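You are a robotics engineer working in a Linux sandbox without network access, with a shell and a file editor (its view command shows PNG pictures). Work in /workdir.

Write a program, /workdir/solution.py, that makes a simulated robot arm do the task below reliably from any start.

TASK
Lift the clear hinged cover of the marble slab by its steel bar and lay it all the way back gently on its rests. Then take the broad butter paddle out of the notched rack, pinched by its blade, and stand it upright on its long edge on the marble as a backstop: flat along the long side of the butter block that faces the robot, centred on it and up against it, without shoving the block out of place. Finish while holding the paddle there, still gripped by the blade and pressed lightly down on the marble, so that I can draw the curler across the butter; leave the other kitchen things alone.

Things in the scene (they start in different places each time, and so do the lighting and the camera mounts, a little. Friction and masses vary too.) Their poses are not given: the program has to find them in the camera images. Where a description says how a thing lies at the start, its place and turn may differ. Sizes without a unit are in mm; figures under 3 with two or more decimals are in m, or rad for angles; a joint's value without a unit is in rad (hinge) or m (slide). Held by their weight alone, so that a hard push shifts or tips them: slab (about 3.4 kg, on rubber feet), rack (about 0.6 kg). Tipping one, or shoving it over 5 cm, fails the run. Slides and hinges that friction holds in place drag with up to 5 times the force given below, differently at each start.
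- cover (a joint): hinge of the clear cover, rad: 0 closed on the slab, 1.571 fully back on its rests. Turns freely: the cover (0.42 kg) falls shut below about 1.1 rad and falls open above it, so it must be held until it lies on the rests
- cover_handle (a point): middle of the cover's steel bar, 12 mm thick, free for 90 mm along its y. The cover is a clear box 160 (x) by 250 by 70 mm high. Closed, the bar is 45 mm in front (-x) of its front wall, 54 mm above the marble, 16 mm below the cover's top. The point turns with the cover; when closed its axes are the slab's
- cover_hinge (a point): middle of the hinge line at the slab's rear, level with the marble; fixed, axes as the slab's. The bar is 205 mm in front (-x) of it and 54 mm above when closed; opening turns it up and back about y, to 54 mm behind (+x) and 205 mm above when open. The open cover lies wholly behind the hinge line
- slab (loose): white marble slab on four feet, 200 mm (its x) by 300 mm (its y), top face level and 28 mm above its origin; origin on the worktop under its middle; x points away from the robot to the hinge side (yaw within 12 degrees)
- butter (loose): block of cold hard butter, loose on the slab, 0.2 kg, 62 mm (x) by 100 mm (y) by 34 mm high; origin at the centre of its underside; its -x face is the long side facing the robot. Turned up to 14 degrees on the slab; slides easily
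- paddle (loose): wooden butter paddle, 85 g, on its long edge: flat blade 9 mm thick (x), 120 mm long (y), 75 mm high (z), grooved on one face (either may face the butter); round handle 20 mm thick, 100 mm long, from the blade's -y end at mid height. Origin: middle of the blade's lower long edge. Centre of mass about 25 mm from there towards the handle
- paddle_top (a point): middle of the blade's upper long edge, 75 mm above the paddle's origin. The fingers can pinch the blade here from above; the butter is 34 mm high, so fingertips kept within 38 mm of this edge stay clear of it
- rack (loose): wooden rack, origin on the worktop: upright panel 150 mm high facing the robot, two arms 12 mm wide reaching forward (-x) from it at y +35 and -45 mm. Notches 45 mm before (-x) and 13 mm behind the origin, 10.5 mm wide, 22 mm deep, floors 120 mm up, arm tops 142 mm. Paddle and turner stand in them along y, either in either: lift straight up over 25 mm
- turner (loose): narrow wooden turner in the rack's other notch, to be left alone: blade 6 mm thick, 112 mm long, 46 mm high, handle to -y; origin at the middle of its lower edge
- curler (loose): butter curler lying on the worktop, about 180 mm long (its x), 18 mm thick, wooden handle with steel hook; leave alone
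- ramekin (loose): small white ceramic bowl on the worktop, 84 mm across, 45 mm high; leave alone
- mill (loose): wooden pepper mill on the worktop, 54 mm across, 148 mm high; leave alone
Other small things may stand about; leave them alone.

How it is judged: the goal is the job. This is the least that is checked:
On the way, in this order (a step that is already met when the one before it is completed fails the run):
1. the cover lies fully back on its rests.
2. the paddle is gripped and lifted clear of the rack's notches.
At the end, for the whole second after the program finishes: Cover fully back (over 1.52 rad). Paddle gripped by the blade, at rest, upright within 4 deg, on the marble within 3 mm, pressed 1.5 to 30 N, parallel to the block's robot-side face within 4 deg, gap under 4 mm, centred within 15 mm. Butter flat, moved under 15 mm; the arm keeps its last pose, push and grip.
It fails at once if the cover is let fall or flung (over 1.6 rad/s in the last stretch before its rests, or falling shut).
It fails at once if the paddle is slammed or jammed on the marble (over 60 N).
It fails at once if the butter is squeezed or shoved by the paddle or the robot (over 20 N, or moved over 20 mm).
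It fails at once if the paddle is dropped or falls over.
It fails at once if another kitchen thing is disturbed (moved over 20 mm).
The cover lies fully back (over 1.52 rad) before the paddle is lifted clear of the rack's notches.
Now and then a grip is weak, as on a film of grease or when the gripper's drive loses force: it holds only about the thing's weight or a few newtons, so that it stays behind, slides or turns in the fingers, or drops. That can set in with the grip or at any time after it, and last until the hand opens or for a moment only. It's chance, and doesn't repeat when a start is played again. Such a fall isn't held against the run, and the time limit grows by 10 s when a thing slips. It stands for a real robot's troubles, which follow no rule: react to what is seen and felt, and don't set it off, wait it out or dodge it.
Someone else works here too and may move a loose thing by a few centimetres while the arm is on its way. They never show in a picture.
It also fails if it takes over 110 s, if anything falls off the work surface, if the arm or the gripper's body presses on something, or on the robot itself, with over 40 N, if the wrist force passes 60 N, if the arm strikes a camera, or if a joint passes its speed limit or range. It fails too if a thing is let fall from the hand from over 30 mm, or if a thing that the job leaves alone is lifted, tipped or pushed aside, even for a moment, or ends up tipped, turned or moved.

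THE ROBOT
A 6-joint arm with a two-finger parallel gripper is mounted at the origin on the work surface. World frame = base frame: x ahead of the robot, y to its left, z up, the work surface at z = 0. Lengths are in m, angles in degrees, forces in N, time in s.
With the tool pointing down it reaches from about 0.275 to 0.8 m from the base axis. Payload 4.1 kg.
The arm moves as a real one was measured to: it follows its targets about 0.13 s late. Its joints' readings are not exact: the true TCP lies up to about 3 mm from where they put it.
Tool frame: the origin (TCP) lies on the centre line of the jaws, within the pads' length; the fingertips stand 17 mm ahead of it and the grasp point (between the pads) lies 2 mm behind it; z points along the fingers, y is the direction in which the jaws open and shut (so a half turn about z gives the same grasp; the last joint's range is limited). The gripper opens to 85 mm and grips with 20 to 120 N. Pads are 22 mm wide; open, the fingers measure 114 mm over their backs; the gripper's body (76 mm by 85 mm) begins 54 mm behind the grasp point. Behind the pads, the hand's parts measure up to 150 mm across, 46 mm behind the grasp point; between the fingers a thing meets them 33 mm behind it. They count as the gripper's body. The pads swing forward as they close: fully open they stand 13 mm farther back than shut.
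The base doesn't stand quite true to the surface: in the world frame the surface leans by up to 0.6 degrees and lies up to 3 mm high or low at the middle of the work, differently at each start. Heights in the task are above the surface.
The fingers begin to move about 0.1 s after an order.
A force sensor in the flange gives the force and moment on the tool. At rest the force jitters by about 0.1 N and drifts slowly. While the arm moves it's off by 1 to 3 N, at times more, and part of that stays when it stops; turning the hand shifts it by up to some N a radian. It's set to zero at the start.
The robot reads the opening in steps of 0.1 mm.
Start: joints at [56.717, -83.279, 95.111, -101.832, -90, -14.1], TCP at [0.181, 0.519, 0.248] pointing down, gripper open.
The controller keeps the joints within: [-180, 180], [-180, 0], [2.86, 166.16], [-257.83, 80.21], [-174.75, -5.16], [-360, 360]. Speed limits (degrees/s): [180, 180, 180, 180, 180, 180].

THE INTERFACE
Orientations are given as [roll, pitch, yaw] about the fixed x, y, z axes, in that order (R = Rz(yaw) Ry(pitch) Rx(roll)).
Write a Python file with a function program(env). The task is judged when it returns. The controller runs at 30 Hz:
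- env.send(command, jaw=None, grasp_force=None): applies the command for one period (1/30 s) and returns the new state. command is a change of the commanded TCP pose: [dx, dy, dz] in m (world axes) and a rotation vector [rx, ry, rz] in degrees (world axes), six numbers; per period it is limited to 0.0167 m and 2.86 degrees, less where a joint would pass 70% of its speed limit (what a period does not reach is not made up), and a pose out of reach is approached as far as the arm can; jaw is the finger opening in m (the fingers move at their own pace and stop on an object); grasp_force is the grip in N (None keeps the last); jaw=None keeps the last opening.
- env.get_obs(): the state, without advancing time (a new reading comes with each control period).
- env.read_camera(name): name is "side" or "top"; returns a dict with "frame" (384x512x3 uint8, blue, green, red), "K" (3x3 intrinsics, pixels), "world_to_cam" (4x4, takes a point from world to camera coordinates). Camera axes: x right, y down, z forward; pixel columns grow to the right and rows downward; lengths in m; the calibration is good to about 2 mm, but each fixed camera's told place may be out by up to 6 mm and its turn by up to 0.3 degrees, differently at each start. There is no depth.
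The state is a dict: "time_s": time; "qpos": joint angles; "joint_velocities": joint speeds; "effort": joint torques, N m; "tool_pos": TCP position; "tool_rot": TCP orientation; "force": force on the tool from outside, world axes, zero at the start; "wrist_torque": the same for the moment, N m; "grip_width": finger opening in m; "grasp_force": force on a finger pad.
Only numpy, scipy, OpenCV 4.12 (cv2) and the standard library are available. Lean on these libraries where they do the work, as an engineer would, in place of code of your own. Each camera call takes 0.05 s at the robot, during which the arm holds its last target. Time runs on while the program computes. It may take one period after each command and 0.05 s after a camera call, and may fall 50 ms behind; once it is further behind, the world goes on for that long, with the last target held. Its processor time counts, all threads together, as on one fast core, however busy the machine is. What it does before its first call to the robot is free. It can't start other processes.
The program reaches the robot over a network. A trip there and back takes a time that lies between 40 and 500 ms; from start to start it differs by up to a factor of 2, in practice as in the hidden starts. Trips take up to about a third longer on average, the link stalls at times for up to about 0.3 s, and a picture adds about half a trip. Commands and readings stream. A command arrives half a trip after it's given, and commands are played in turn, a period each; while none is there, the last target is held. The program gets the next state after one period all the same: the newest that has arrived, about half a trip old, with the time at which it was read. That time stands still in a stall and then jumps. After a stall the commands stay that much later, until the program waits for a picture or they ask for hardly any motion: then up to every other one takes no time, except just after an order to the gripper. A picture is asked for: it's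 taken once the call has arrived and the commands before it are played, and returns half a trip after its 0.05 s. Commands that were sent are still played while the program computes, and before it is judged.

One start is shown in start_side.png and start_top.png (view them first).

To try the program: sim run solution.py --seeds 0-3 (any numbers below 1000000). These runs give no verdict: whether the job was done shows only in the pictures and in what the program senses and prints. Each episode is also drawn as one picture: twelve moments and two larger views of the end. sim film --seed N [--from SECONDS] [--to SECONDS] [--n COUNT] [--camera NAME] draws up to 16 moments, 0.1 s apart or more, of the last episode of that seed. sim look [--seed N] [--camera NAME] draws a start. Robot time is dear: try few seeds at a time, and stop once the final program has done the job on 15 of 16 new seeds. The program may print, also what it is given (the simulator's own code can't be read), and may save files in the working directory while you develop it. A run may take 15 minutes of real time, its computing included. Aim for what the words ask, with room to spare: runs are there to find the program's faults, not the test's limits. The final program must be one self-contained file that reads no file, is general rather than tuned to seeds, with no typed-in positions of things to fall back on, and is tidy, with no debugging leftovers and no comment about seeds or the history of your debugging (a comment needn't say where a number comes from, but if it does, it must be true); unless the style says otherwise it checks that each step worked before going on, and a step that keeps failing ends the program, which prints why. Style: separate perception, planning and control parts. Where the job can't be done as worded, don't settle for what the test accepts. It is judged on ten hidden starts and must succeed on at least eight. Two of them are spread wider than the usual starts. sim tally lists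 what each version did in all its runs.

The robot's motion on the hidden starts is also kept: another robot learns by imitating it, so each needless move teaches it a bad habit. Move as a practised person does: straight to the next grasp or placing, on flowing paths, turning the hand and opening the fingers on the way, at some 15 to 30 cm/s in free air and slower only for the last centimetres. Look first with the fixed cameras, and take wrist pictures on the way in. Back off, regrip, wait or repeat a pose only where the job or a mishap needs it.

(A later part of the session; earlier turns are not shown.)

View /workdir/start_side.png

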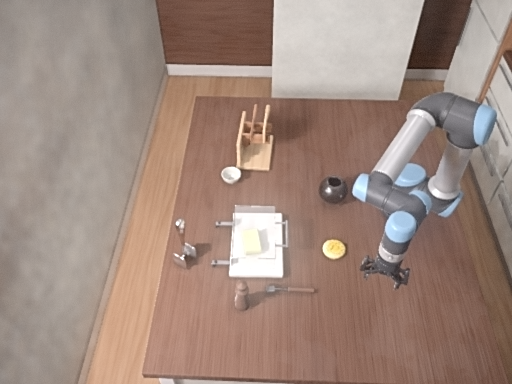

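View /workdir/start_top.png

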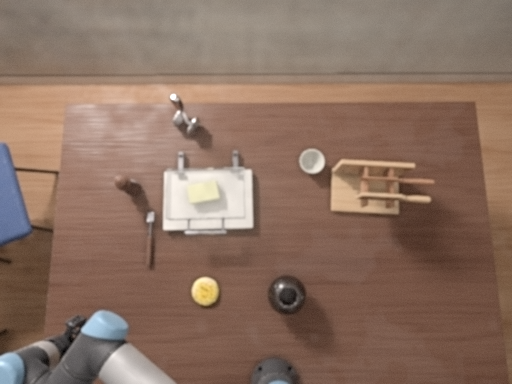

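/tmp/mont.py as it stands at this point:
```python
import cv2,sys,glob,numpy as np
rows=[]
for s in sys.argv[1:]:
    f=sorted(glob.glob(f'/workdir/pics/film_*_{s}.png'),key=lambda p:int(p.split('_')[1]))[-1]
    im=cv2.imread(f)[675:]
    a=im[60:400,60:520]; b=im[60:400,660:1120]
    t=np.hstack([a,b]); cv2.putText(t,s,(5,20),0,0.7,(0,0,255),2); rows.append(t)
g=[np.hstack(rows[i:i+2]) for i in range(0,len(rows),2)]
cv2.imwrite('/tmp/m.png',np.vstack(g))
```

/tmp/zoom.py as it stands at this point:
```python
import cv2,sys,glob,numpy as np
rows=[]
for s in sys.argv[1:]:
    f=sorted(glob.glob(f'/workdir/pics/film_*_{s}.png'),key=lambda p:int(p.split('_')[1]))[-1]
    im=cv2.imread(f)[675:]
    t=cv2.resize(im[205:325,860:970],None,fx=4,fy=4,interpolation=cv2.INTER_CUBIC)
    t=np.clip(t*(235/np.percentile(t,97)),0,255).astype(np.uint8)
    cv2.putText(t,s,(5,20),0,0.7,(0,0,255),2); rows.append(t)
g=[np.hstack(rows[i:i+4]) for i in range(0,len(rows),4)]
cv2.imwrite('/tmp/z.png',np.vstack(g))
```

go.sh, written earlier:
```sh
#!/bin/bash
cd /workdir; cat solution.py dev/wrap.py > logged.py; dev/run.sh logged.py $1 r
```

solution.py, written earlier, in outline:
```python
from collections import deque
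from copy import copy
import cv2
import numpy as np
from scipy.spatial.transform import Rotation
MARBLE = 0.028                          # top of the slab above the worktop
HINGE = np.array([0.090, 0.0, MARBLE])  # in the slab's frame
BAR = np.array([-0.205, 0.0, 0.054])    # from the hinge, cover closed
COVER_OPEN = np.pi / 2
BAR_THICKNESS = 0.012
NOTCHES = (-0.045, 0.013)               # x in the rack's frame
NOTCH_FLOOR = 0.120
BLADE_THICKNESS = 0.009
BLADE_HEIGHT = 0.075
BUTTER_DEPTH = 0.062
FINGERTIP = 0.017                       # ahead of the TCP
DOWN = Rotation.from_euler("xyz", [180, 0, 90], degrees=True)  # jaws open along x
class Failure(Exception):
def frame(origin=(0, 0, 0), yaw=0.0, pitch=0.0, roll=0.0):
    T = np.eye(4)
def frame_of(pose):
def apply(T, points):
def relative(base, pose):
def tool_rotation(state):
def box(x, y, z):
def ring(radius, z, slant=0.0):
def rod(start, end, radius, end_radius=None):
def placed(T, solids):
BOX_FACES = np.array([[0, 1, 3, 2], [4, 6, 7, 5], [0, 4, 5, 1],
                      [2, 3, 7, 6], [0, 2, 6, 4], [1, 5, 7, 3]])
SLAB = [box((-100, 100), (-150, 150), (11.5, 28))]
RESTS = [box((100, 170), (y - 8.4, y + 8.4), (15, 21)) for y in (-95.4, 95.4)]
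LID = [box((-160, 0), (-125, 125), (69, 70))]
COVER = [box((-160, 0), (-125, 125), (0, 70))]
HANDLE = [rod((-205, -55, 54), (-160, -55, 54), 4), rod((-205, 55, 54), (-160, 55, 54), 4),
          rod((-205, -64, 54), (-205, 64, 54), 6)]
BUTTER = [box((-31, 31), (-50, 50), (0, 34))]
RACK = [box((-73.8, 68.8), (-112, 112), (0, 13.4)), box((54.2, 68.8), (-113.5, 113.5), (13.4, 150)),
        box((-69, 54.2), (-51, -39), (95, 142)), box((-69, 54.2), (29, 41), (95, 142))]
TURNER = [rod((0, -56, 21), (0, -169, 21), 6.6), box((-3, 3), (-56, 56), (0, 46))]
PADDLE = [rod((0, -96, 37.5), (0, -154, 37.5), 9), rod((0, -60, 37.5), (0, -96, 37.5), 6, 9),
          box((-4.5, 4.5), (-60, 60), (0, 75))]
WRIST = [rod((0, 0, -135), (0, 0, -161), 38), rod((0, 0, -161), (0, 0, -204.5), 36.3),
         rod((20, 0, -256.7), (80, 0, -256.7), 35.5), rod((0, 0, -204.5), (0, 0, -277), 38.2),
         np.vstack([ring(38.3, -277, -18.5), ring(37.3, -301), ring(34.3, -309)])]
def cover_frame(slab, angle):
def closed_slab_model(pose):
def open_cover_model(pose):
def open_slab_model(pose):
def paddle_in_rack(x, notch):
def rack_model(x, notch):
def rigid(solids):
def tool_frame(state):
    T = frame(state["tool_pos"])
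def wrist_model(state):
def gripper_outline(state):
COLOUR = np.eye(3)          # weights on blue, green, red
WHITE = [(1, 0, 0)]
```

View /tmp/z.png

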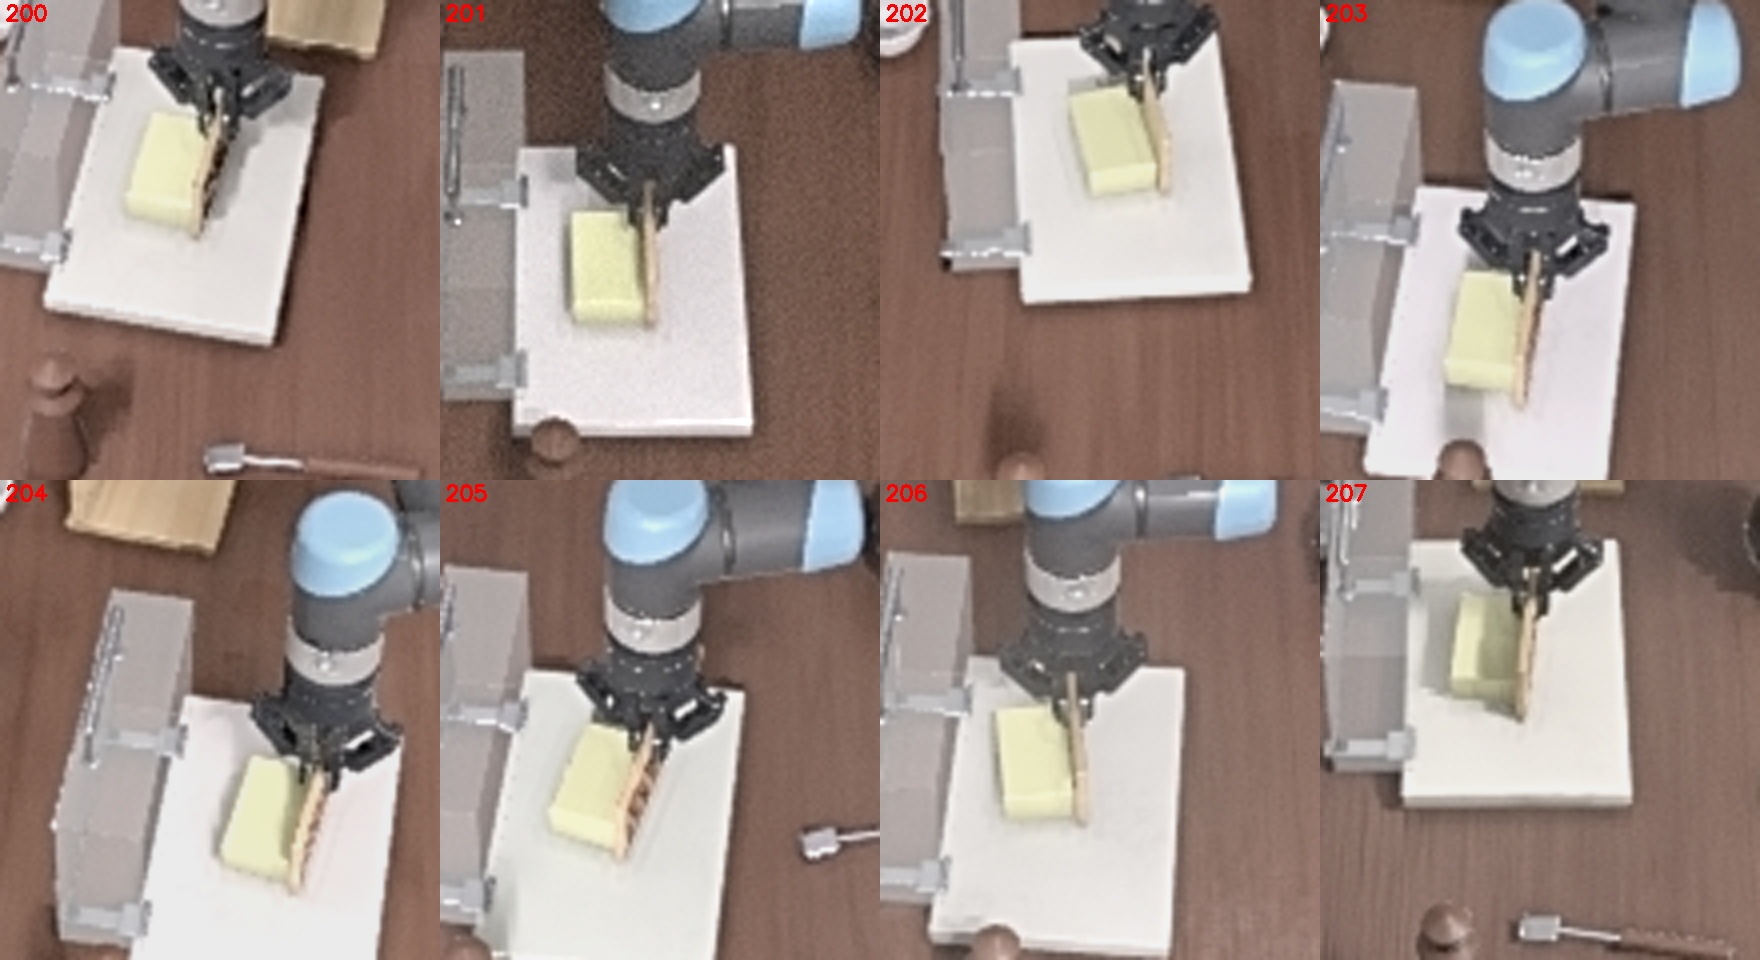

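```bash
cd /workdir && sim run solution.py --seeds 208-215 2>&1 | grep -v drawn; python3 /tmp/mont.py 208 209 210 211 212 213 214 215; python3 /tmp/zoom.py 208 209 210 211 212 213 214 215
```

View /tmp/m.png

View /tmp/z.png

```text
seed 208: ran (26.49 s, 0.45 s of it while the program computed)
  peaks (forces smoothed over 0.04 s; joint_speed as a share of its limit): {'wrist_N': 15.47, 'joint_speed': 0.41}
  printed:
    The blade slid in the fingers; gripping it again where it stands.
    Done: pressed with 5.6 N, gap 0.5 mm, 2.2 mm off centre, -0.4 degrees off parallel.
seed 209: ran (22.02 s, 0.37 s of it while the program computed)
  peaks (forces smoothed over 0.04 s; joint_speed as a share of its limit): {'wrist_N': 15.45, 'joint_speed': 0.32}
  printed:
    Done: pressed with 7.0 N, gap -3.1 mm, 6.0 mm off centre, 2.7 degrees off parallel.
seed 210: ran (23.5 s, 0.65 s of it while the program computed)
  peaks (forces smoothed over 0.04 s; joint_speed as a share of its limit): {'wrist_N': 15.39, 'joint_speed': 0.46}
  printed:
    Done: pressed with 7.0 N, gap 0.7 mm, 1.1 mm off centre, 0.5 degrees off parallel.
seed 211: ran (21.55 s, 0.41 s of it while the program computed)
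  peaks (forces smoothed over 0.04 s; joint_speed as a share of its limit): {'wrist_N': 17.04, 'joint_speed': 0.42}
  printed:
    Done: pressed with 7.0 N, gap -0.2 mm, 3.0 mm off centre, -0.3 degrees off parallel.
seed 212: ran (22.59 s, 0.33 s of it while the program computed)
  peaks (forces smoothed over 0.04 s; joint_speed as a share of its limit): {'wrist_N': 15.62, 'joint_speed': 0.35}
  printed:
    Done: pressed with 5.3 N, gap -2.0 mm, 2.4 mm off centre, -0.7 degrees off parallel.
seed 213: ran (20.34 s, 0.38 s of it while the program computed)
  peaks (forces smoothed over 0.04 s; joint_speed as a share of its limit): {'wrist_N': 18.88, 'joint_speed': 0.43}
  printed:
    Done: pressed with 6.6 N, gap -1.9 mm, 3.5 mm off centre, 0.6 degrees off parallel.
seed 214: ran (20.33 s, 0.5 s of it while the program computed)
  peaks (forces smoothed over 0.04 s; joint_speed as a share of its limit): {'wrist_N': 17.73, 'joint_speed': 0.4}
  printed:
    Done: pressed with 6.5 N, gap 0.1 mm, 2.0 mm off centre, 0.7 degrees off parallel.
seed 215: ran (22.21 s, 0.68 s of it while the program computed)
  peaks (forces smoothed over 0.04 s; joint_speed as a share of its limit): {'wrist_N': 16.7, 'joint_speed': 0.41}
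  printed:
    The grip faded while the paddle was still in the rack; gripping again.
    Done: pressed with 7.4 N, gap -0.0 mm, 2.0 mm off centre, 0.4 degrees off parallel.
8 run
```

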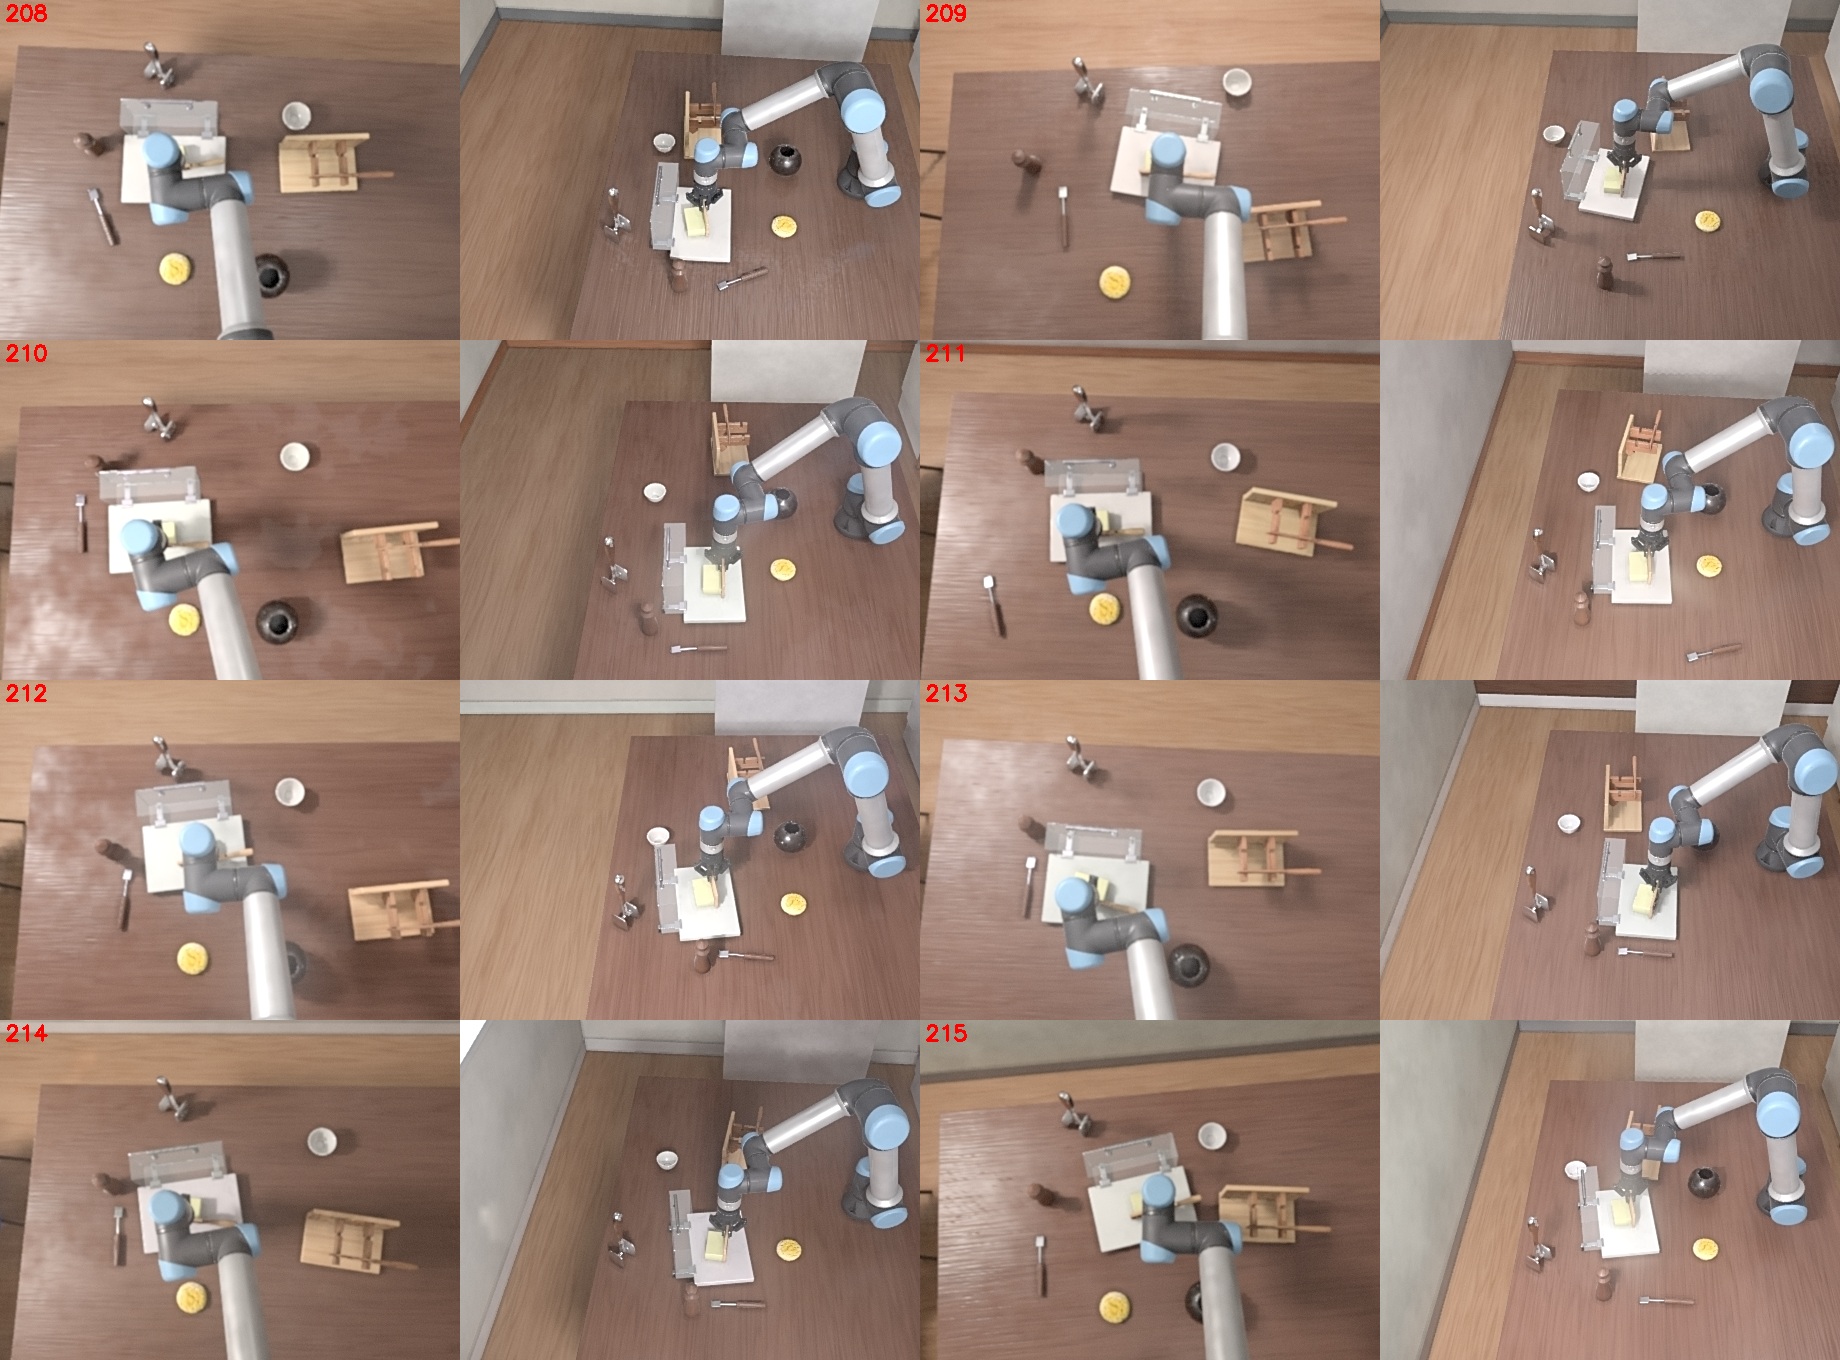

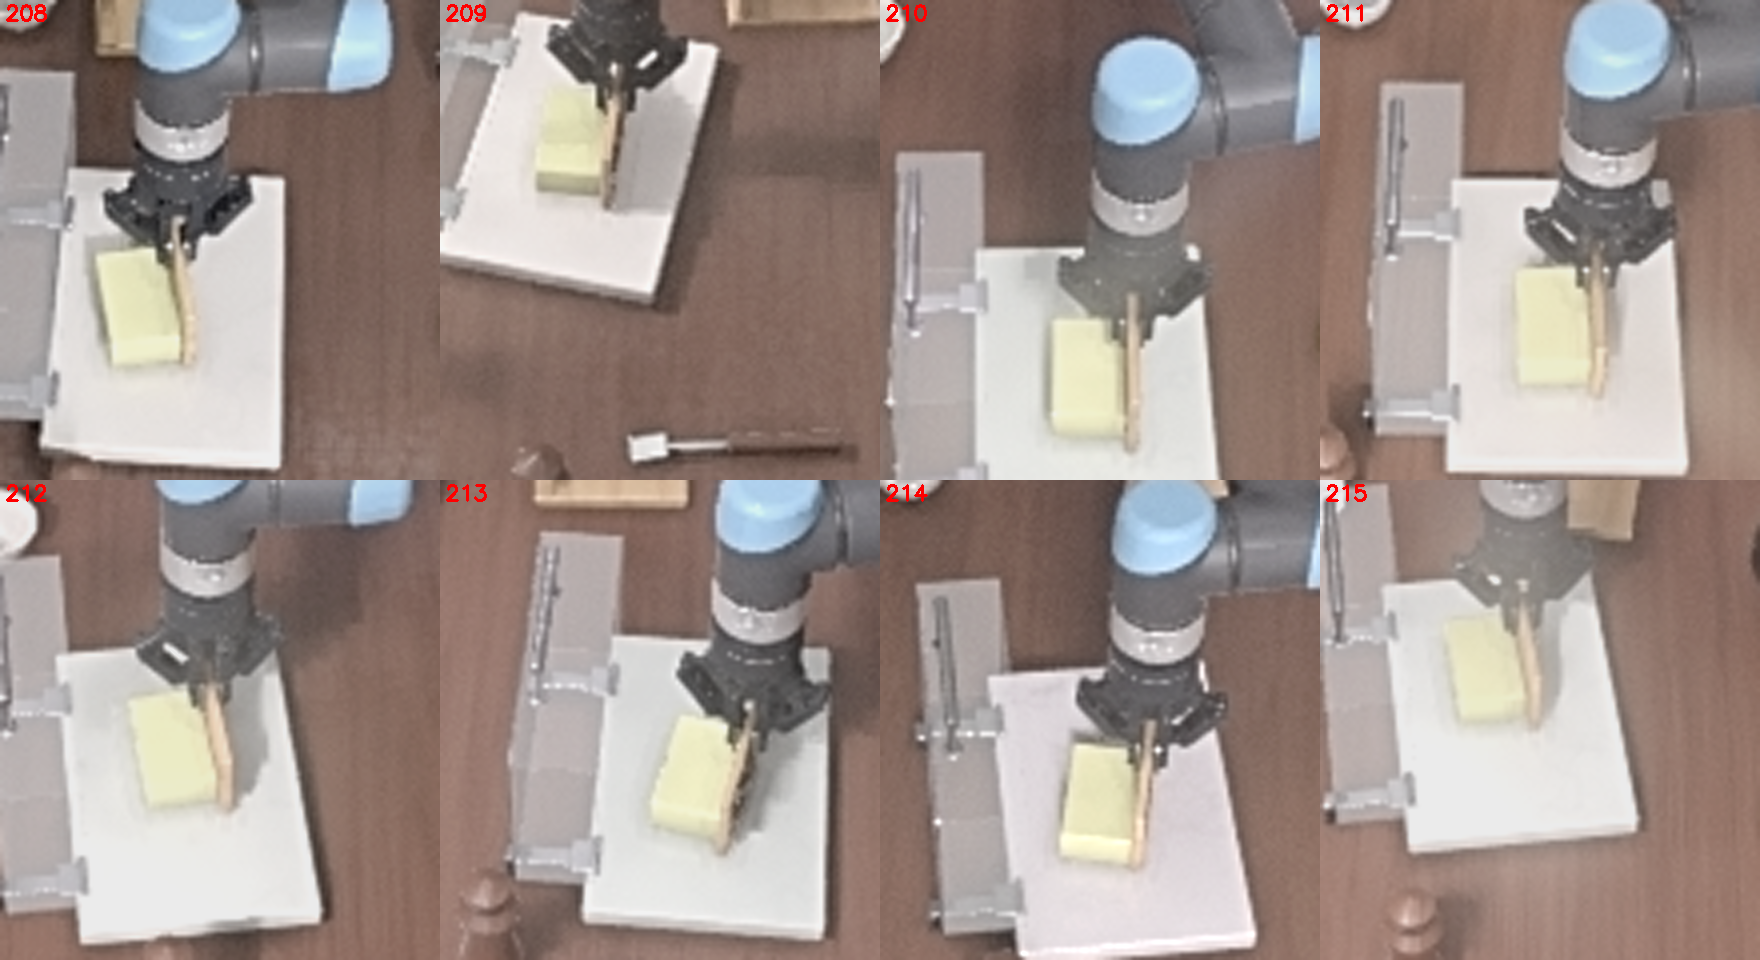

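View /workdir/pics/film_68_202.png

```bash
cd /workdir && md5sum solution.py; sim tally | tail -50; grep -n -i -E "seed|debug|open\(|imwrite|pickle|TODO|^import|^from" solution.py; grep -n "print(" solution.py
```

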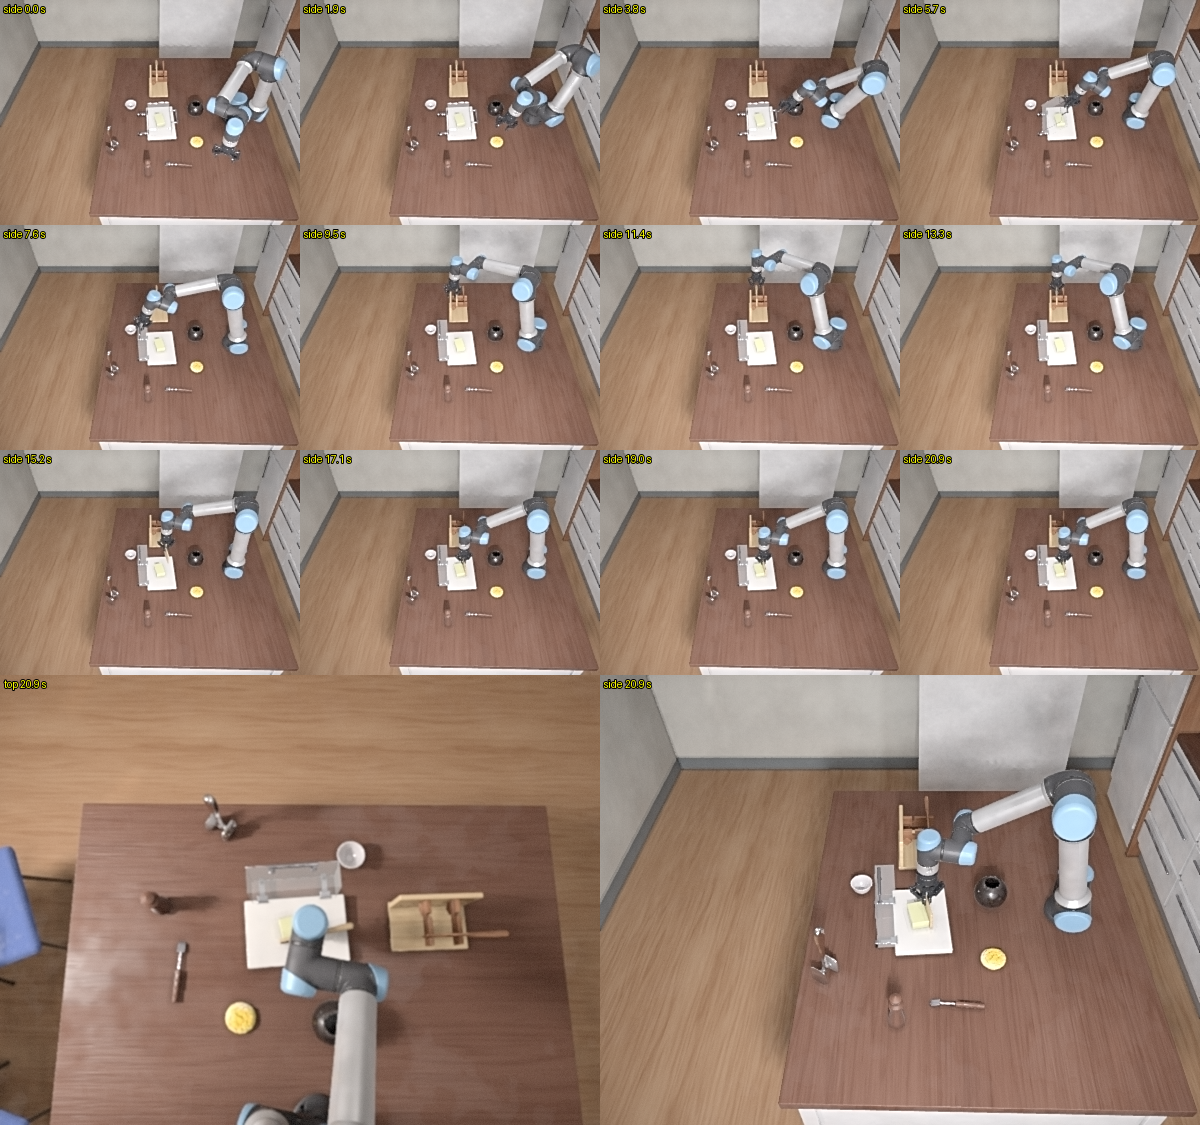

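```text
383743af5bcdf7164718f566e91fe676  solution.py
versions 1-1: 2 runs
version 2, cap.py: 18 runs, on seeds 2-19; peak wrist force 0 N, highest fall 0 mm, largest shift of a thing to be left alone 0 mm
version 3, hover.py: 5 runs, on seeds 0-4; peak wrist force 1 N, highest fall 0 mm, largest shift of a thing to be left alone 0 mm
version 4, logged.py: 2 runs, on seeds 0-1; peak wrist force 20 N, highest fall 0 mm, largest shift of a thing to be left alone 22 mm
version 5, logged.py: 8 runs, on seeds 0-7; peak wrist force 21 N, highest fall 0 mm, largest shift of a thing to be left alone 11 mm
version 6, logged.py: 8 runs, on seeds 8-15; peak wrist force 18 N, highest fall 0 mm, largest shift of a thing to be left alone 6 mm
version 7, logged.py: 1 runs, on seeds 16; peak wrist force 61 N, highest fall 0 mm, largest shift of a thing to be left alone 0 mm
version 8, logged.py: 3 runs, on seeds 17-19; peak wrist force 19 N, highest fall 0 mm, largest shift of a thing to be left alone 4 mm
version 9, logged.py: 1 runs, on seeds 16; peak wrist force 16 N, highest fall 0 mm, largest shift of a thing to be left alone 4 mm
version 10, solution.py: 8 runs, on seeds 100-107; peak wrist force 19 N, highest fall 0 mm, largest shift of a thing to be left alone 4 mm
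version 11, logged.py: 3 runs, on seeds 104,106-107; peak wrist force 18 N, highest fall 0 mm, largest shift of a thing to be left alone 4 mm
version 12, logged.py: 1 runs, on seeds 107; peak wrist force 16 N, highest fall 0 mm, largest shift of a thing to be left alone 4 mm
version 13, solution.py as it stands: 16 runs, on seeds 200-215; peak wrist force 24 N, highest fall 0 mm, largest shift of a thing to be left alone 4 mm
10:from collections import deque
11:from copy import copy
13:import cv2
14:import numpy as np
15:from scipy.spatial.transform import Rotation
837:                print("The bar slipped from the fingers.")
876:            print("The paddle stayed behind; going back for it.")
899:            print("The grip faded while the paddle was still in the rack; gripping again.")
914:                print("The butter has been moved; following it.")
942:        print("The blade slid in the fingers; gripping it again where it stands.")
960:        print("The paddle slid out over the marble; feeling for it below.")
986:        print(f"{'Done' if right else 'Not in place'}: pressed with {force:.1f} N, "
996:        print(f"Stopped: {failure}.")
```

```bash
cd /workdir && sim tally --help 2>&1 | head -20; sim film --help 2>&1 | head -20; sim film --seed 204 --camera top --from 0 --to 19.8 --n 2; ls data | head -50; cat dev/go.sh; sed -n 790,996p solution.py
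```

```text
usage: sim tally [-h] [program]

positional arguments:
  program

options:
  -h, --help  show this help message and exit
usage: sim film [-h] [--seed SEED] [--from START] [--to STOP] [--n N]
                [--camera CAMERA]

options:
  -h, --help       show this help message and exit
  --seed SEED
  --from START
  --to STOP
  --n N
  --camera CAMERA
picture: /workdir/pics/part_0_204.png
h0.pkl
h1.pkl
h2.pkl
h3.pkl
h4.pkl
r0.pkl
r1.pkl
r10.pkl
r104.pkl
r106.pkl
r107.pkl
r11.pkl
r12.pkl
r13.pkl
r14.pkl
r15.pkl
r16.pkl
r17.pkl
r18.pkl
r19.pkl
r2.pkl
r3.pkl
r4.pkl
r5.pkl
r6.pkl
r7.pkl
r8.pkl
r9.pkl
s0.pkl
s1.pkl
s10.pkl
s11.pkl
s12.pkl
s13.pkl
s14.pkl
s15.pkl
s16.pkl
s17.pkl
s18.pkl
s19.pkl
s2.pkl
s3.pkl
s4.pkl
s5.pkl
s6.pkl
s7.pkl
s8.pkl
s9.pkl
#!/bin/bash
cd /workdir; cat solution.py dev/wrap.py > logged.py; dev/run.sh logged.py $1 r

# ---------------------------------------------------------------------------------------------
# The job
# ---------------------------------------------------------------------------------------------

TRIES = 4


class Job:
    def __init__(self, env):
        self.arm = Arm(env)
        top = View("top", env.read_camera("top"))
        self.slab, self.rack, self.notch, self.butter_on_slab = survey(top)
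        self.cover_open = False
        self.view = None            # the last picture, while it shows the whole butter as it lies
        self.butter = None
        self.slipped = False        # since the last grip, the blade may have moved in the fingers
        self.lost = False           # since the last grip, the fingers were found empty
        self.pad_forces = []        # readings since the last grip

    def run(self):
        self.open_cover()
        self.fetch_paddle()
        self.stand_paddle()

    def racked_paddle(self):
        return paddle_in_rack(self.rack, self.notch)

    def look_at_slab(self):
        self.view = self.arm.look()
        self.slab, self.cover_open = locate_slab(self.view, self.slab)
        if self.cover_open:
            self.view.hide(open_cover_model(self.slab))

    def look_at_butter(self):
        view = self.arm.look(holding=True)
        view.hide(open_cover_model(self.slab))
        return view

    def open_cover(self):
        """Ends above the paddle, with a picture that shows the cover open."""
        arm = self.arm
        for _ in range(TRIES):
            arm.follow(route_to_bar(self.slab))
            self.look_at_slab()
            if not self.cover_open and not arm.follow(route_open_cover(self.slab), 0.35,
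                                                      lambda: arm.empty(BAR_THICKNESS)):
                print("The bar slipped from the fingers.")
                arm.follow(route_back_off(arm.pose))
                continue
            arm.follow(route_back_off(arm.pose) + route_to_blade(self.racked_paddle()))
            self.look_at_slab()
            if self.cover_open:
                return
        raise Failure("the cover does not stay open")

    def grip_blade(self):
        """False if there is nothing between the fingers."""
        for _ in range(TRIES):
            if self.arm.pinch_blade():
                self.slipped = self.lost = False
                self.pad_forces = []
                return True
            if self.arm.empty(BLADE_THICKNESS):
                return False
            self.arm.loosen()
        raise Failure("cannot get a firm grip on the blade")

    def lost_paddle(self):
        """Note a fading grip, and tell whether the paddle has left the fingers."""
        self.pad_forces.append(self.arm.state["grasp_force"])
        self.slipped |= not self.arm.firm()
        self.lost |= self.arm.empty(BLADE_THICKNESS)
        return self.lost

    def fetch_paddle(self):
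        """From above the rack to above the marble, with the paddle in hand."""
        arm = self.arm
        arm.grip = BLADE_GRIP
        for _ in range(TRIES):
            self.butter = with_top_yaw(locate_butter(self.view, self.slab), self.slab,
                                       self.butter_on_slab)
            self.rack = locate_rack(self.view, self.rack, self.notch)
            arm.follow(route_onto_blade(self.racked_paddle()))
            if self.carry_paddle():
                return
            print("The paddle stayed behind; going back for it.")
            arm.follow([(over_blade(self.racked_paddle()), APPROACH)])
            self.look_at_slab()
        raise Failure("cannot get the paddle out of the rack")

    def carry_paddle(self):
        """Grip the blade and carry it; False if the hand comes away from the rack empty."""
        arm = self.arm
        grasp = arm.pose

        def trouble():
            in_notch = np.linalg.norm(arm.pose[:3] - grasp[:3]) < 0.013
            return self.lost_paddle() or (self.slipped and in_notch)

        for _ in range(TRIES):
            if not self.grip_blade():
                return False
            if arm.follow(route_carry(grasp, self.slab, self.rack, self.butter), unless=trouble):
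                return True
            if self.lost_paddle():
                if np.linalg.norm(arm.state["tool_pos"][:2] - grasp[:2]) > 0.06:
                    raise Failure("the paddle fell on the way, and cannot be pinched lying flat")
                return False
            print("The grip faded while the paddle was still in the rack; gripping again.")
            arm.follow([(grasp, CREEP)], 0.25)
            arm.loosen()
        raise Failure("the grip on the blade keeps fading")

    def stand_paddle(self):
        """From above the marble, stand the paddle against the butter and press it down."""
        arm = self.arm
        for _ in range(2 * TRIES):
            view = self.look_at_butter()
            zero = arm.lift_force()
            sag = blade_sag(view, self.slab, held_paddle(arm.pose))
            if self.lost_paddle():
                self.catch_paddle()
            elif not self.update_butter(view):
                print("The butter has been moved; following it.")
            elif not self.approach_butter(sag, zero):
                self.catch_paddle()
            elif self.press_paddle(zero):
                return
            arm.follow(route_from_butter(arm.pose, self.butter), 0.3)
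        raise Failure("the paddle does not come to lie against the butter")

    def approach_butter(self, sag, zero):
        """Bring the blade to the butter's face, just above the marble; False if it is lost."""
        arm = self.arm
        # A blade that has slid towards the fingertips leaves a higher force on the pads.
        self.slipped |= sag > 0.012 or self.pad_forces[-1] > np.median(self.pad_forces[:15]) + 3
        if not (self.slipped and arm.firm()):
            return arm.follow(route_to_butter(self.butter), 0.35, self.lost_paddle)
        # It hangs low by an uncertain amount and would not give way: feel for the marble first.
        height = SKIM + max(sag + 0.014, 0.010)
        if not arm.follow(route_beside_butter(self.butter, height), 0.35, self.lost_paddle):
            return False
        arm.press_down(zero, self.level())
        self.regrip_standing()
        return arm.follow(route_along_marble(self.butter), 0.25, self.lost_paddle)

    def level(self):
        """The hand's height at which the blade should meet the marble."""
        return at_butter(self.butter, 0, 0)[2]

    def regrip_standing(self):
        print("The blade slid in the fingers; gripping it again where it stands.")
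        self.arm.loosen()
        self.arm.follow([(self.arm.at_height(self.level() + 0.001), CREEP)], 0.2)
        if not self.grip_blade():
            raise Failure("the paddle is no longer between the fingers")

    def update_butter(self, view):
        """Keep to the earlier, whole view of the butter if that still holds; False if not."""
        earlier, self.view = self.view, None
        seen = relocate_butter(view, self.slab, held_paddle(self.arm.pose))
        known = seen if earlier is None else same_pixels(self.butter, earlier, view)
        moved = has_moved(known, seen)
        self.butter = seen if moved else known
        return not moved

    def catch_paddle(self):
        """The blade slid out just above the marble: grip it again if it landed on its edge."""
        arm = self.arm
        print("The paddle slid out over the marble; feeling for it below.")
        above = arm.measured_pose(JAW_READY)
        below = np.r_[above[:2], self.level() + 0.001, above[3:]]
        arm.follow([(above, APPROACH)], 0.25)
        zero = arm.lift_force()
        if not (arm.follow([(below, CREEP / 3)], 0.25, lambda: arm.lift_force() - zero > PRESS / 2)
                and self.grip_blade()):
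            raise Failure("the paddle fell over on the marble, and cannot be pinched lying flat")

    def press_paddle(self, zero):
        """Press the blade on the marble, gripping anew if it has slid; True if it lies right."""
        arm = self.arm
        for _ in range(TRIES):
            if arm.press_down(zero, self.level()) and not self.lost_paddle() and not self.slipped:
                view = self.look_at_butter()
                force = arm.lift_force() - zero
                if arm.firm() and 0.4 * PRESS < force < 2.5 * PRESS:
                    return self.lies_right(view, force)
            self.regrip_standing()
        raise Failure("the paddle keeps sliding in the fingers when it is pressed down")

    def lies_right(self, view, force):
        """Check the result, with limits that allow for a half-covered view of the butter."""
        paddle = held_paddle(self.arm.pose)
        gap, offset, angle = placing_errors(paddle, relocate_butter(view, self.slab, paddle))
        right = gap < 0.004 and abs(offset) < 0.012 and abs(angle) < np.radians(5)
        print(f"{'Done' if right else 'Not in place'}: pressed with {force:.1f} N, "
              f"gap {gap * 1000:.1f} mm, {offset * 1000:.1f} mm off centre, "
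              f"{np.degrees(angle):.1f} degrees off parallel.")
        return right


def program(env):
    try:
        Job(env).run()
    except Failure as failure:
        print(f"Stopped: {failure}.")
```

View /workdir/pics/part_0_204.png

```bash
cd /workdir && cat dev/wrap.py; python3 -c "
import pickle
d=pickle.load(open('data/r107.pkl','rb'));print(type(d), d.keys() if hasattr(d,'keys') else len(d))"; grep -n -A22 "^def route_carry\|^def route_onto_blade\|^def route_to_butter\|^def route_open_cover" solution.py; grep -n "^JAW\|^NUDGE\|^SKIM" solution.py
```

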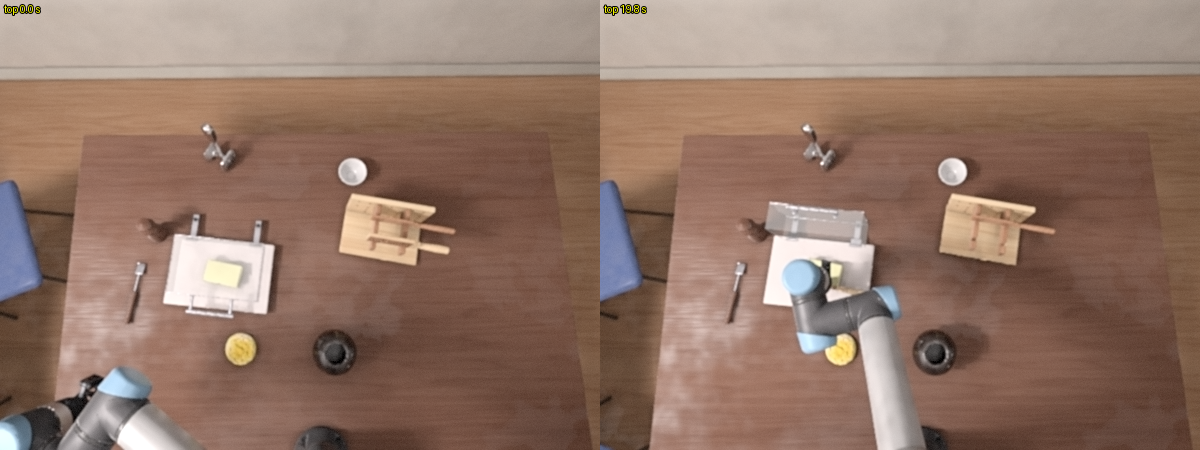

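```text

_program = program
def program(env):
    import pickle, os, time
    np.set_printoptions(precision=4, suppress=True, linewidth=160)
    log, shots = [], []
    class Env:
        def get_obs(s): return env.get_obs()
        def send(s, c, jaw=None, grasp_force=None):
            o = env.send(c, jaw=jaw, grasp_force=grasp_force); log.append((np.array(c), jaw, o)); return o
        def read_camera(s, n):
            r = env.read_camera(n); shots.append((n, len(log), r)); return r
    o0 = env.get_obs()
    G = globals()
    def spy(name, show):
        f = G[name]
        def g(*a, **k):
            r = f(*a, **k); print('  .', name, show(a, r)); return r
        G[name] = g
    spy('locate_slab', lambda a, r: r); spy('locate_rack', lambda a, r: (r, r[:2] - a[1][:2]))
    spy('has_moved', lambda a, r: (relative(*a), bool(r))); spy('blade_sag', lambda a, r: round(r, 3))
    try: _program(Env())
    finally:
        fn = '/workdir/data/run_%d.pkl' % os.getpid()
        pickle.dump(dict(log=log, shots=shots, o0=o0), open(fn, 'wb')); print(fn)
<class 'dict'> dict_keys(['log', 'shots', 'o0'])
589:def route_open_cover(slab):
590-    """Cradle the bar, lift, pinch it well before the balance point, and swing it back.
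591-
592-    At the end the cover leans on the far finger, which lowers it the last millimetres onto the
593-    rests as the jaws ease open; that way the hand never presses it against them.
594-    """
595-    grasp = on_bar(slab, 0, JAW_READY)
596-    route = [(backed(grasp, 0.045), APPROACH), (with_jaw(backed(grasp, 0.020), 0.027), APPROACH),
597-             (with_jaw(backed(grasp, 0.003), JAW_CRADLE), 0.07),
598-             (with_jaw(grasp, JAW_CRADLE), 0.02)]
599-    for angle in np.linspace(0.01, COVER_OPEN - 0.035, 40):
600-        jaw = np.interp(angle, [0.45, 0.85, 1.4, COVER_OPEN - 0.035],
601-                        [JAW_CRADLE, 0.005, 0.005, BAR_THICKNESS - 0.002])
602-        speed = np.interp(angle, [0, 0.25, 1.25, 1.5], [0.03, 0.19, 0.19, 0.05])
603-        route.append((on_bar(slab, angle, jaw), speed))
604-    return route + [(on_bar(slab, COVER_OPEN, 0.032), 0.012)]
605-
606-
607-def route_back_off(pose):
608-    return [(with_jaw(backed(pose, 0.055), JAW_READY), 0.18)]
609-
610-
611-def on_blade(paddle, jaw):
--
629:def route_onto_blade(paddle):
630-    grasp = on_blade(paddle, JAW_READY)
631-    return [(backed(grasp, 0.042), APPROACH), (with_jaw(backed(grasp, 0.004), 0.028), APPROACH),
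632-            (with_jaw(grasp, 0.022), 0.02), (with_jaw(grasp, 0), CREEP)]
633-
634-
635-def at_butter(butter, gap, height):
636-    """The hand that holds the blade at this gap from the butter and height above the marble."""
637-    offset = (-(BUTTER_DEPTH + BLADE_THICKNESS) / 2 - gap, 0, height)
638-    return on_blade(frame_of(butter) @ frame(offset), 0)
639-
640-
641:def route_carry(start, slab, rack, butter):
642-    """Up out of the notches, round the open cover, and down once the handle is past the rack."""
643-    lifted = backed(start, 0.075)
644-    goal = at_butter(butter, STANDOFF, OVER_BUTTER)
645-    route = [(backed(start, 0.018), CREEP), (lifted, 0.18)]
646-    to_slab = np.linalg.inv(frame_of(slab))
647-    a, b = apply(to_slab, [lifted[:3], goal[:3]])
648-    corner = np.array([HINGE[0] - 0.045, -0.240, a[2]])
649-    if np.interp(corner[1], [a[1], b[1]], [a[0], b[0]]) > corner[0]:
650-        corner[1] = max(corner[1], a[1])
651-        route.append((np.r_[apply(frame_of(slab), corner), 0, slab[3], 0], TRAVEL))
652-    last = route[-1][0]
653-    a, b = apply(np.linalg.inv(frame_of(rack)), [last[:3], goal[:3]])
654-    share = np.interp(0.27, [a[1], b[1]], [0, 1]) if a[1] < b[1] else 1
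655-    clear = last + max(share, 0.3) * (goal - last)
656-    clear[2] = lifted[2]
657-    return route + [(clear, TRAVEL), (goal, 0.22)]
658-
659-
660-def route_beside_butter(butter, height):
661-    """Down in front of the butter, clear of its face."""
662-    return [(at_butter(butter, 0.012, max(OVER_BUTTER - 0.006, height)), APPROACH),
663-            (at_butter(butter, CLEARANCE, height), APPROACH)]
--
666:def route_to_butter(butter):
667-    return route_beside_butter(butter, SKIM + 0.004) + [(at_butter(butter, -NUDGE, SKIM), 0.025)]
668-
669-
670-def route_along_marble(butter):
671-    """For a blade that stands beside the butter: just off the marble and up to the face."""
672-    return [(at_butter(butter, CLEARANCE, 0.004), 0.025), (at_butter(butter, -NUDGE, 0.004), 0.025)]
673-
674-
675-def route_from_butter(pose, butter):
676-    """Straight up, for the butter may not be where it was, and over to where it can be seen."""
677-    goal = at_butter(butter, STANDOFF, OVER_BUTTER)
678-    return [(np.r_[pose[:2], goal[2], pose[3:]], APPROACH), (goal, APPROACH)]
679-
680-
681-# ---------------------------------------------------------------------------------------------
682-# Control
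683-# ---------------------------------------------------------------------------------------------
684-
685-BAR_GRIP, BLADE_GRIP = 20.0, 50.0           # N
686-PRESS = 8.0                                 # N on the marble at the end
687-STIFFNESS = 14000.0                         # N/m, of the arm against its target
688-ARM_LAG = 3                                 # periods for the arm to catch up before a picture
530:JAW_READY = 0.036
531:JAW_CRADLE = 0.018                          # just clear of the bar
532:JAW_LOOSE = 0.017                           # frees the standing blade but cannot let it topple
537:NUDGE = 0.002                               # aimed past the butter's face, to close the gap
538:SKIM = 0.007                                # height of the blade's edge as it meets the butter
```

```bash
cd /workdir && for s in 200 201 202 203 204 205 206 207 208 209 210 211 212 213 214 215; do sim film --seed $s --camera top --from 0 --to 19.8 --n 2 >/dev/null; done; cat > /tmp/diff.py <<'E'
import cv2,glob,numpy as np
T=[]
for s in range(200,216):
    f=sorted(glob.glob(f'/workdir/pics/part_*_{s}.png'),key=lambda p:int(p.split('_')[1]))[-1]
    im=cv2.imread(f).astype(np.float32); a,b=im[:,:600],im[:,600:]
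    d=np.clip(128+2.5*(cv2.GaussianBlur(b-a,(0,0),0.6)),0,255).astype(np.uint8)[120:380,80:540]
    cv2.putText(d,str(s),(5,20),0,0.7,(0,0,255),2); T.append(d)
cv2.imwrite('/tmp/d.png',np.vstack([np.hstack(T[i:i+4]) for i in range(0,16,4)]))
E
python3 /tmp/diff.py
```

View /tmp/d.png

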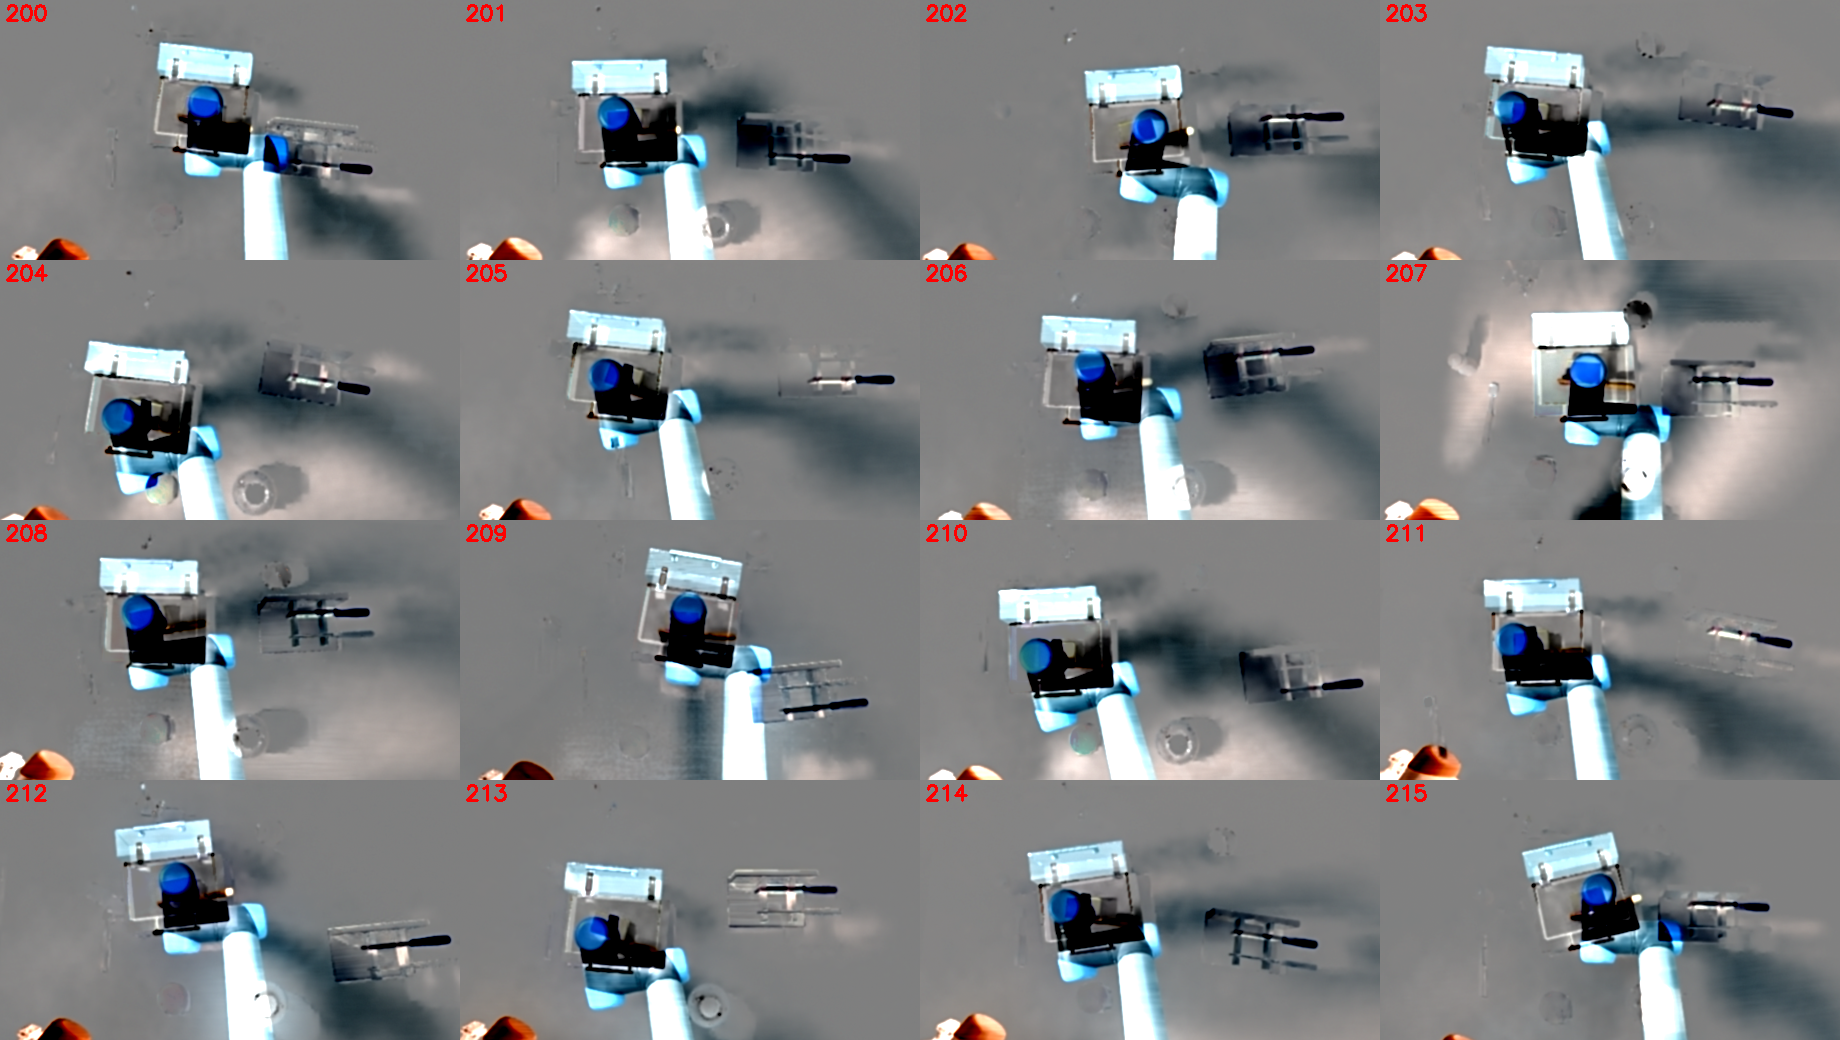

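```bash
cd /workdir && cat > /tmp/shift.py <<'E'
import cv2,glob,numpy as np,pickle,sys
sys.path.insert(0,'/workdir')
import solution as S
# rack: sub-pixel flow of corner features between first and last top frames (about 2.7 mm a pixel)
for s in range(200,216):
    f=sorted(glob.glob(f'pics/part_*_{s}.png'),key=lambda p:int(p.split('_')[1]))[-1]
    im=cv2.imread(f); a,b=im[:,:600],im[:,600:]
    hsv=cv2.cvtColor(a,cv2.COLOR_BGR2HSV)
    m=((hsv[...,0]>11)&(hsv[...,0]<24)&(hsv[...,1]>60)&(hsv[...,2]>130)).astype(np.uint8); m[:,:330]=0; m[:175]=0; m[335:]=0; m[:,545:]=0
    m=cv2.morphologyEx(m,cv2.MORPH_CLOSE,np.ones((9,9)));n,l,st,_=cv2.connectedComponentsWithStats(m);k=1+np.argmax(st[1:,4]);m=cv2.dilate((l==k).astype(np.uint8),np.ones((7,7)))
    def hp(x):
        g=np.log(cv2.cvtColor(x,cv2.COLOR_BGR2GRAY)+5.).astype(np.float32);return np.clip(128+200*(g-cv2.GaussianBlur(g,(0,0),3)),0,255).astype(np.uint8)
    A,B=hp(a),hp(b);p=cv2.goodFeaturesToTrack(A,60,0.05,4,mask=m)
    q,ok,e=cv2.calcOpticalFlowPyrLK(A,B,p,None,winSize=(11,11),maxLevel=1)
    print(s,'rack shift px',np.round(np.median((q-p)[ok[:,0]==1,0],0),2))
# butter: whole view at the rack against the last view, in logged runs
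for s in (17,18,19,104,106,107):
    d=pickle.load(open(f'data/r{s}.pkl','rb')); sh=[x for x in d['shots'] if x[0]=='side']
    out=[]
    for n,i,r in (sh[1],sh[-1]):
        im=r['frame'].astype(np.float32); y=(im[...,1]-im[...,0])/(im[...,1]+10)*(im[...,1]>0.93*im[...,2])
        out.append(y)
    m=(out[0]>0.12).astype(np.uint8);m[:,290:]=0;m=cv2.morphologyEx(m,cv2.MORPH_OPEN,np.ones((5,5)));n,l,st,c=cv2.connectedComponentsWithStats(m);k=1+np.argmax(st[1:,4]);x,y0,w,h,_=st[k]
    rows=range(y0+h//2,y0+h-4); cover=[np.mean([np.clip(o[r,x-6:x+w//2]/np.median(out[0][l==k]),0,1).sum() for r in rows]) for o in out]
    T=sh[1][2]['world_to_cam'];mm=1000*(T@[0.55,0.1,0.05,1])[2]/sh[1][2]['K'][0,0]
    print(s,'far edge of butter moved %.1f mm'%((cover[1]-cover[0])*mm), 'mm/px %.1f'%mm)
E
python3 /tmp/shift.py
```

```text
200 rack shift px [ 0.09 -0.25]
201 rack shift px [ 0.01 -0.01]
202 rack shift px [0.06 0.01]
203 rack shift px [-0.02 -0.01]
204 rack shift px [0.06 0.04]
205 rack shift px [ 0.03 -0.04]
206 rack shift px [ 0.   -0.04]
207 rack shift px [-0.09  0.02]
208 rack shift px [-0.28 -0.13]
209 rack shift px [ 0.14 -0.44]
210 rack shift px [0.02 0.  ]
211 rack shift px [-0.01  0.1 ]
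212 rack shift px [-0.08 -0.2 ]
213 rack shift px [ 0.01 -0.71]
214 rack shift px [-0.04 -0.09]
215 rack shift px [ 0.04 -0.01]
17 far edge of butter moved 3.6 mm mm/px 4.0
18 far edge of butter moved 4.4 mm mm/px 4.1
19 far edge of butter moved 2.0 mm mm/px 4.1
104 far edge of butter moved 5.0 mm mm/px 4.1
106 far edge of butter moved 2.1 mm mm/px 4.0
107 far edge of butter moved 5.2 mm mm/px 4.0
```

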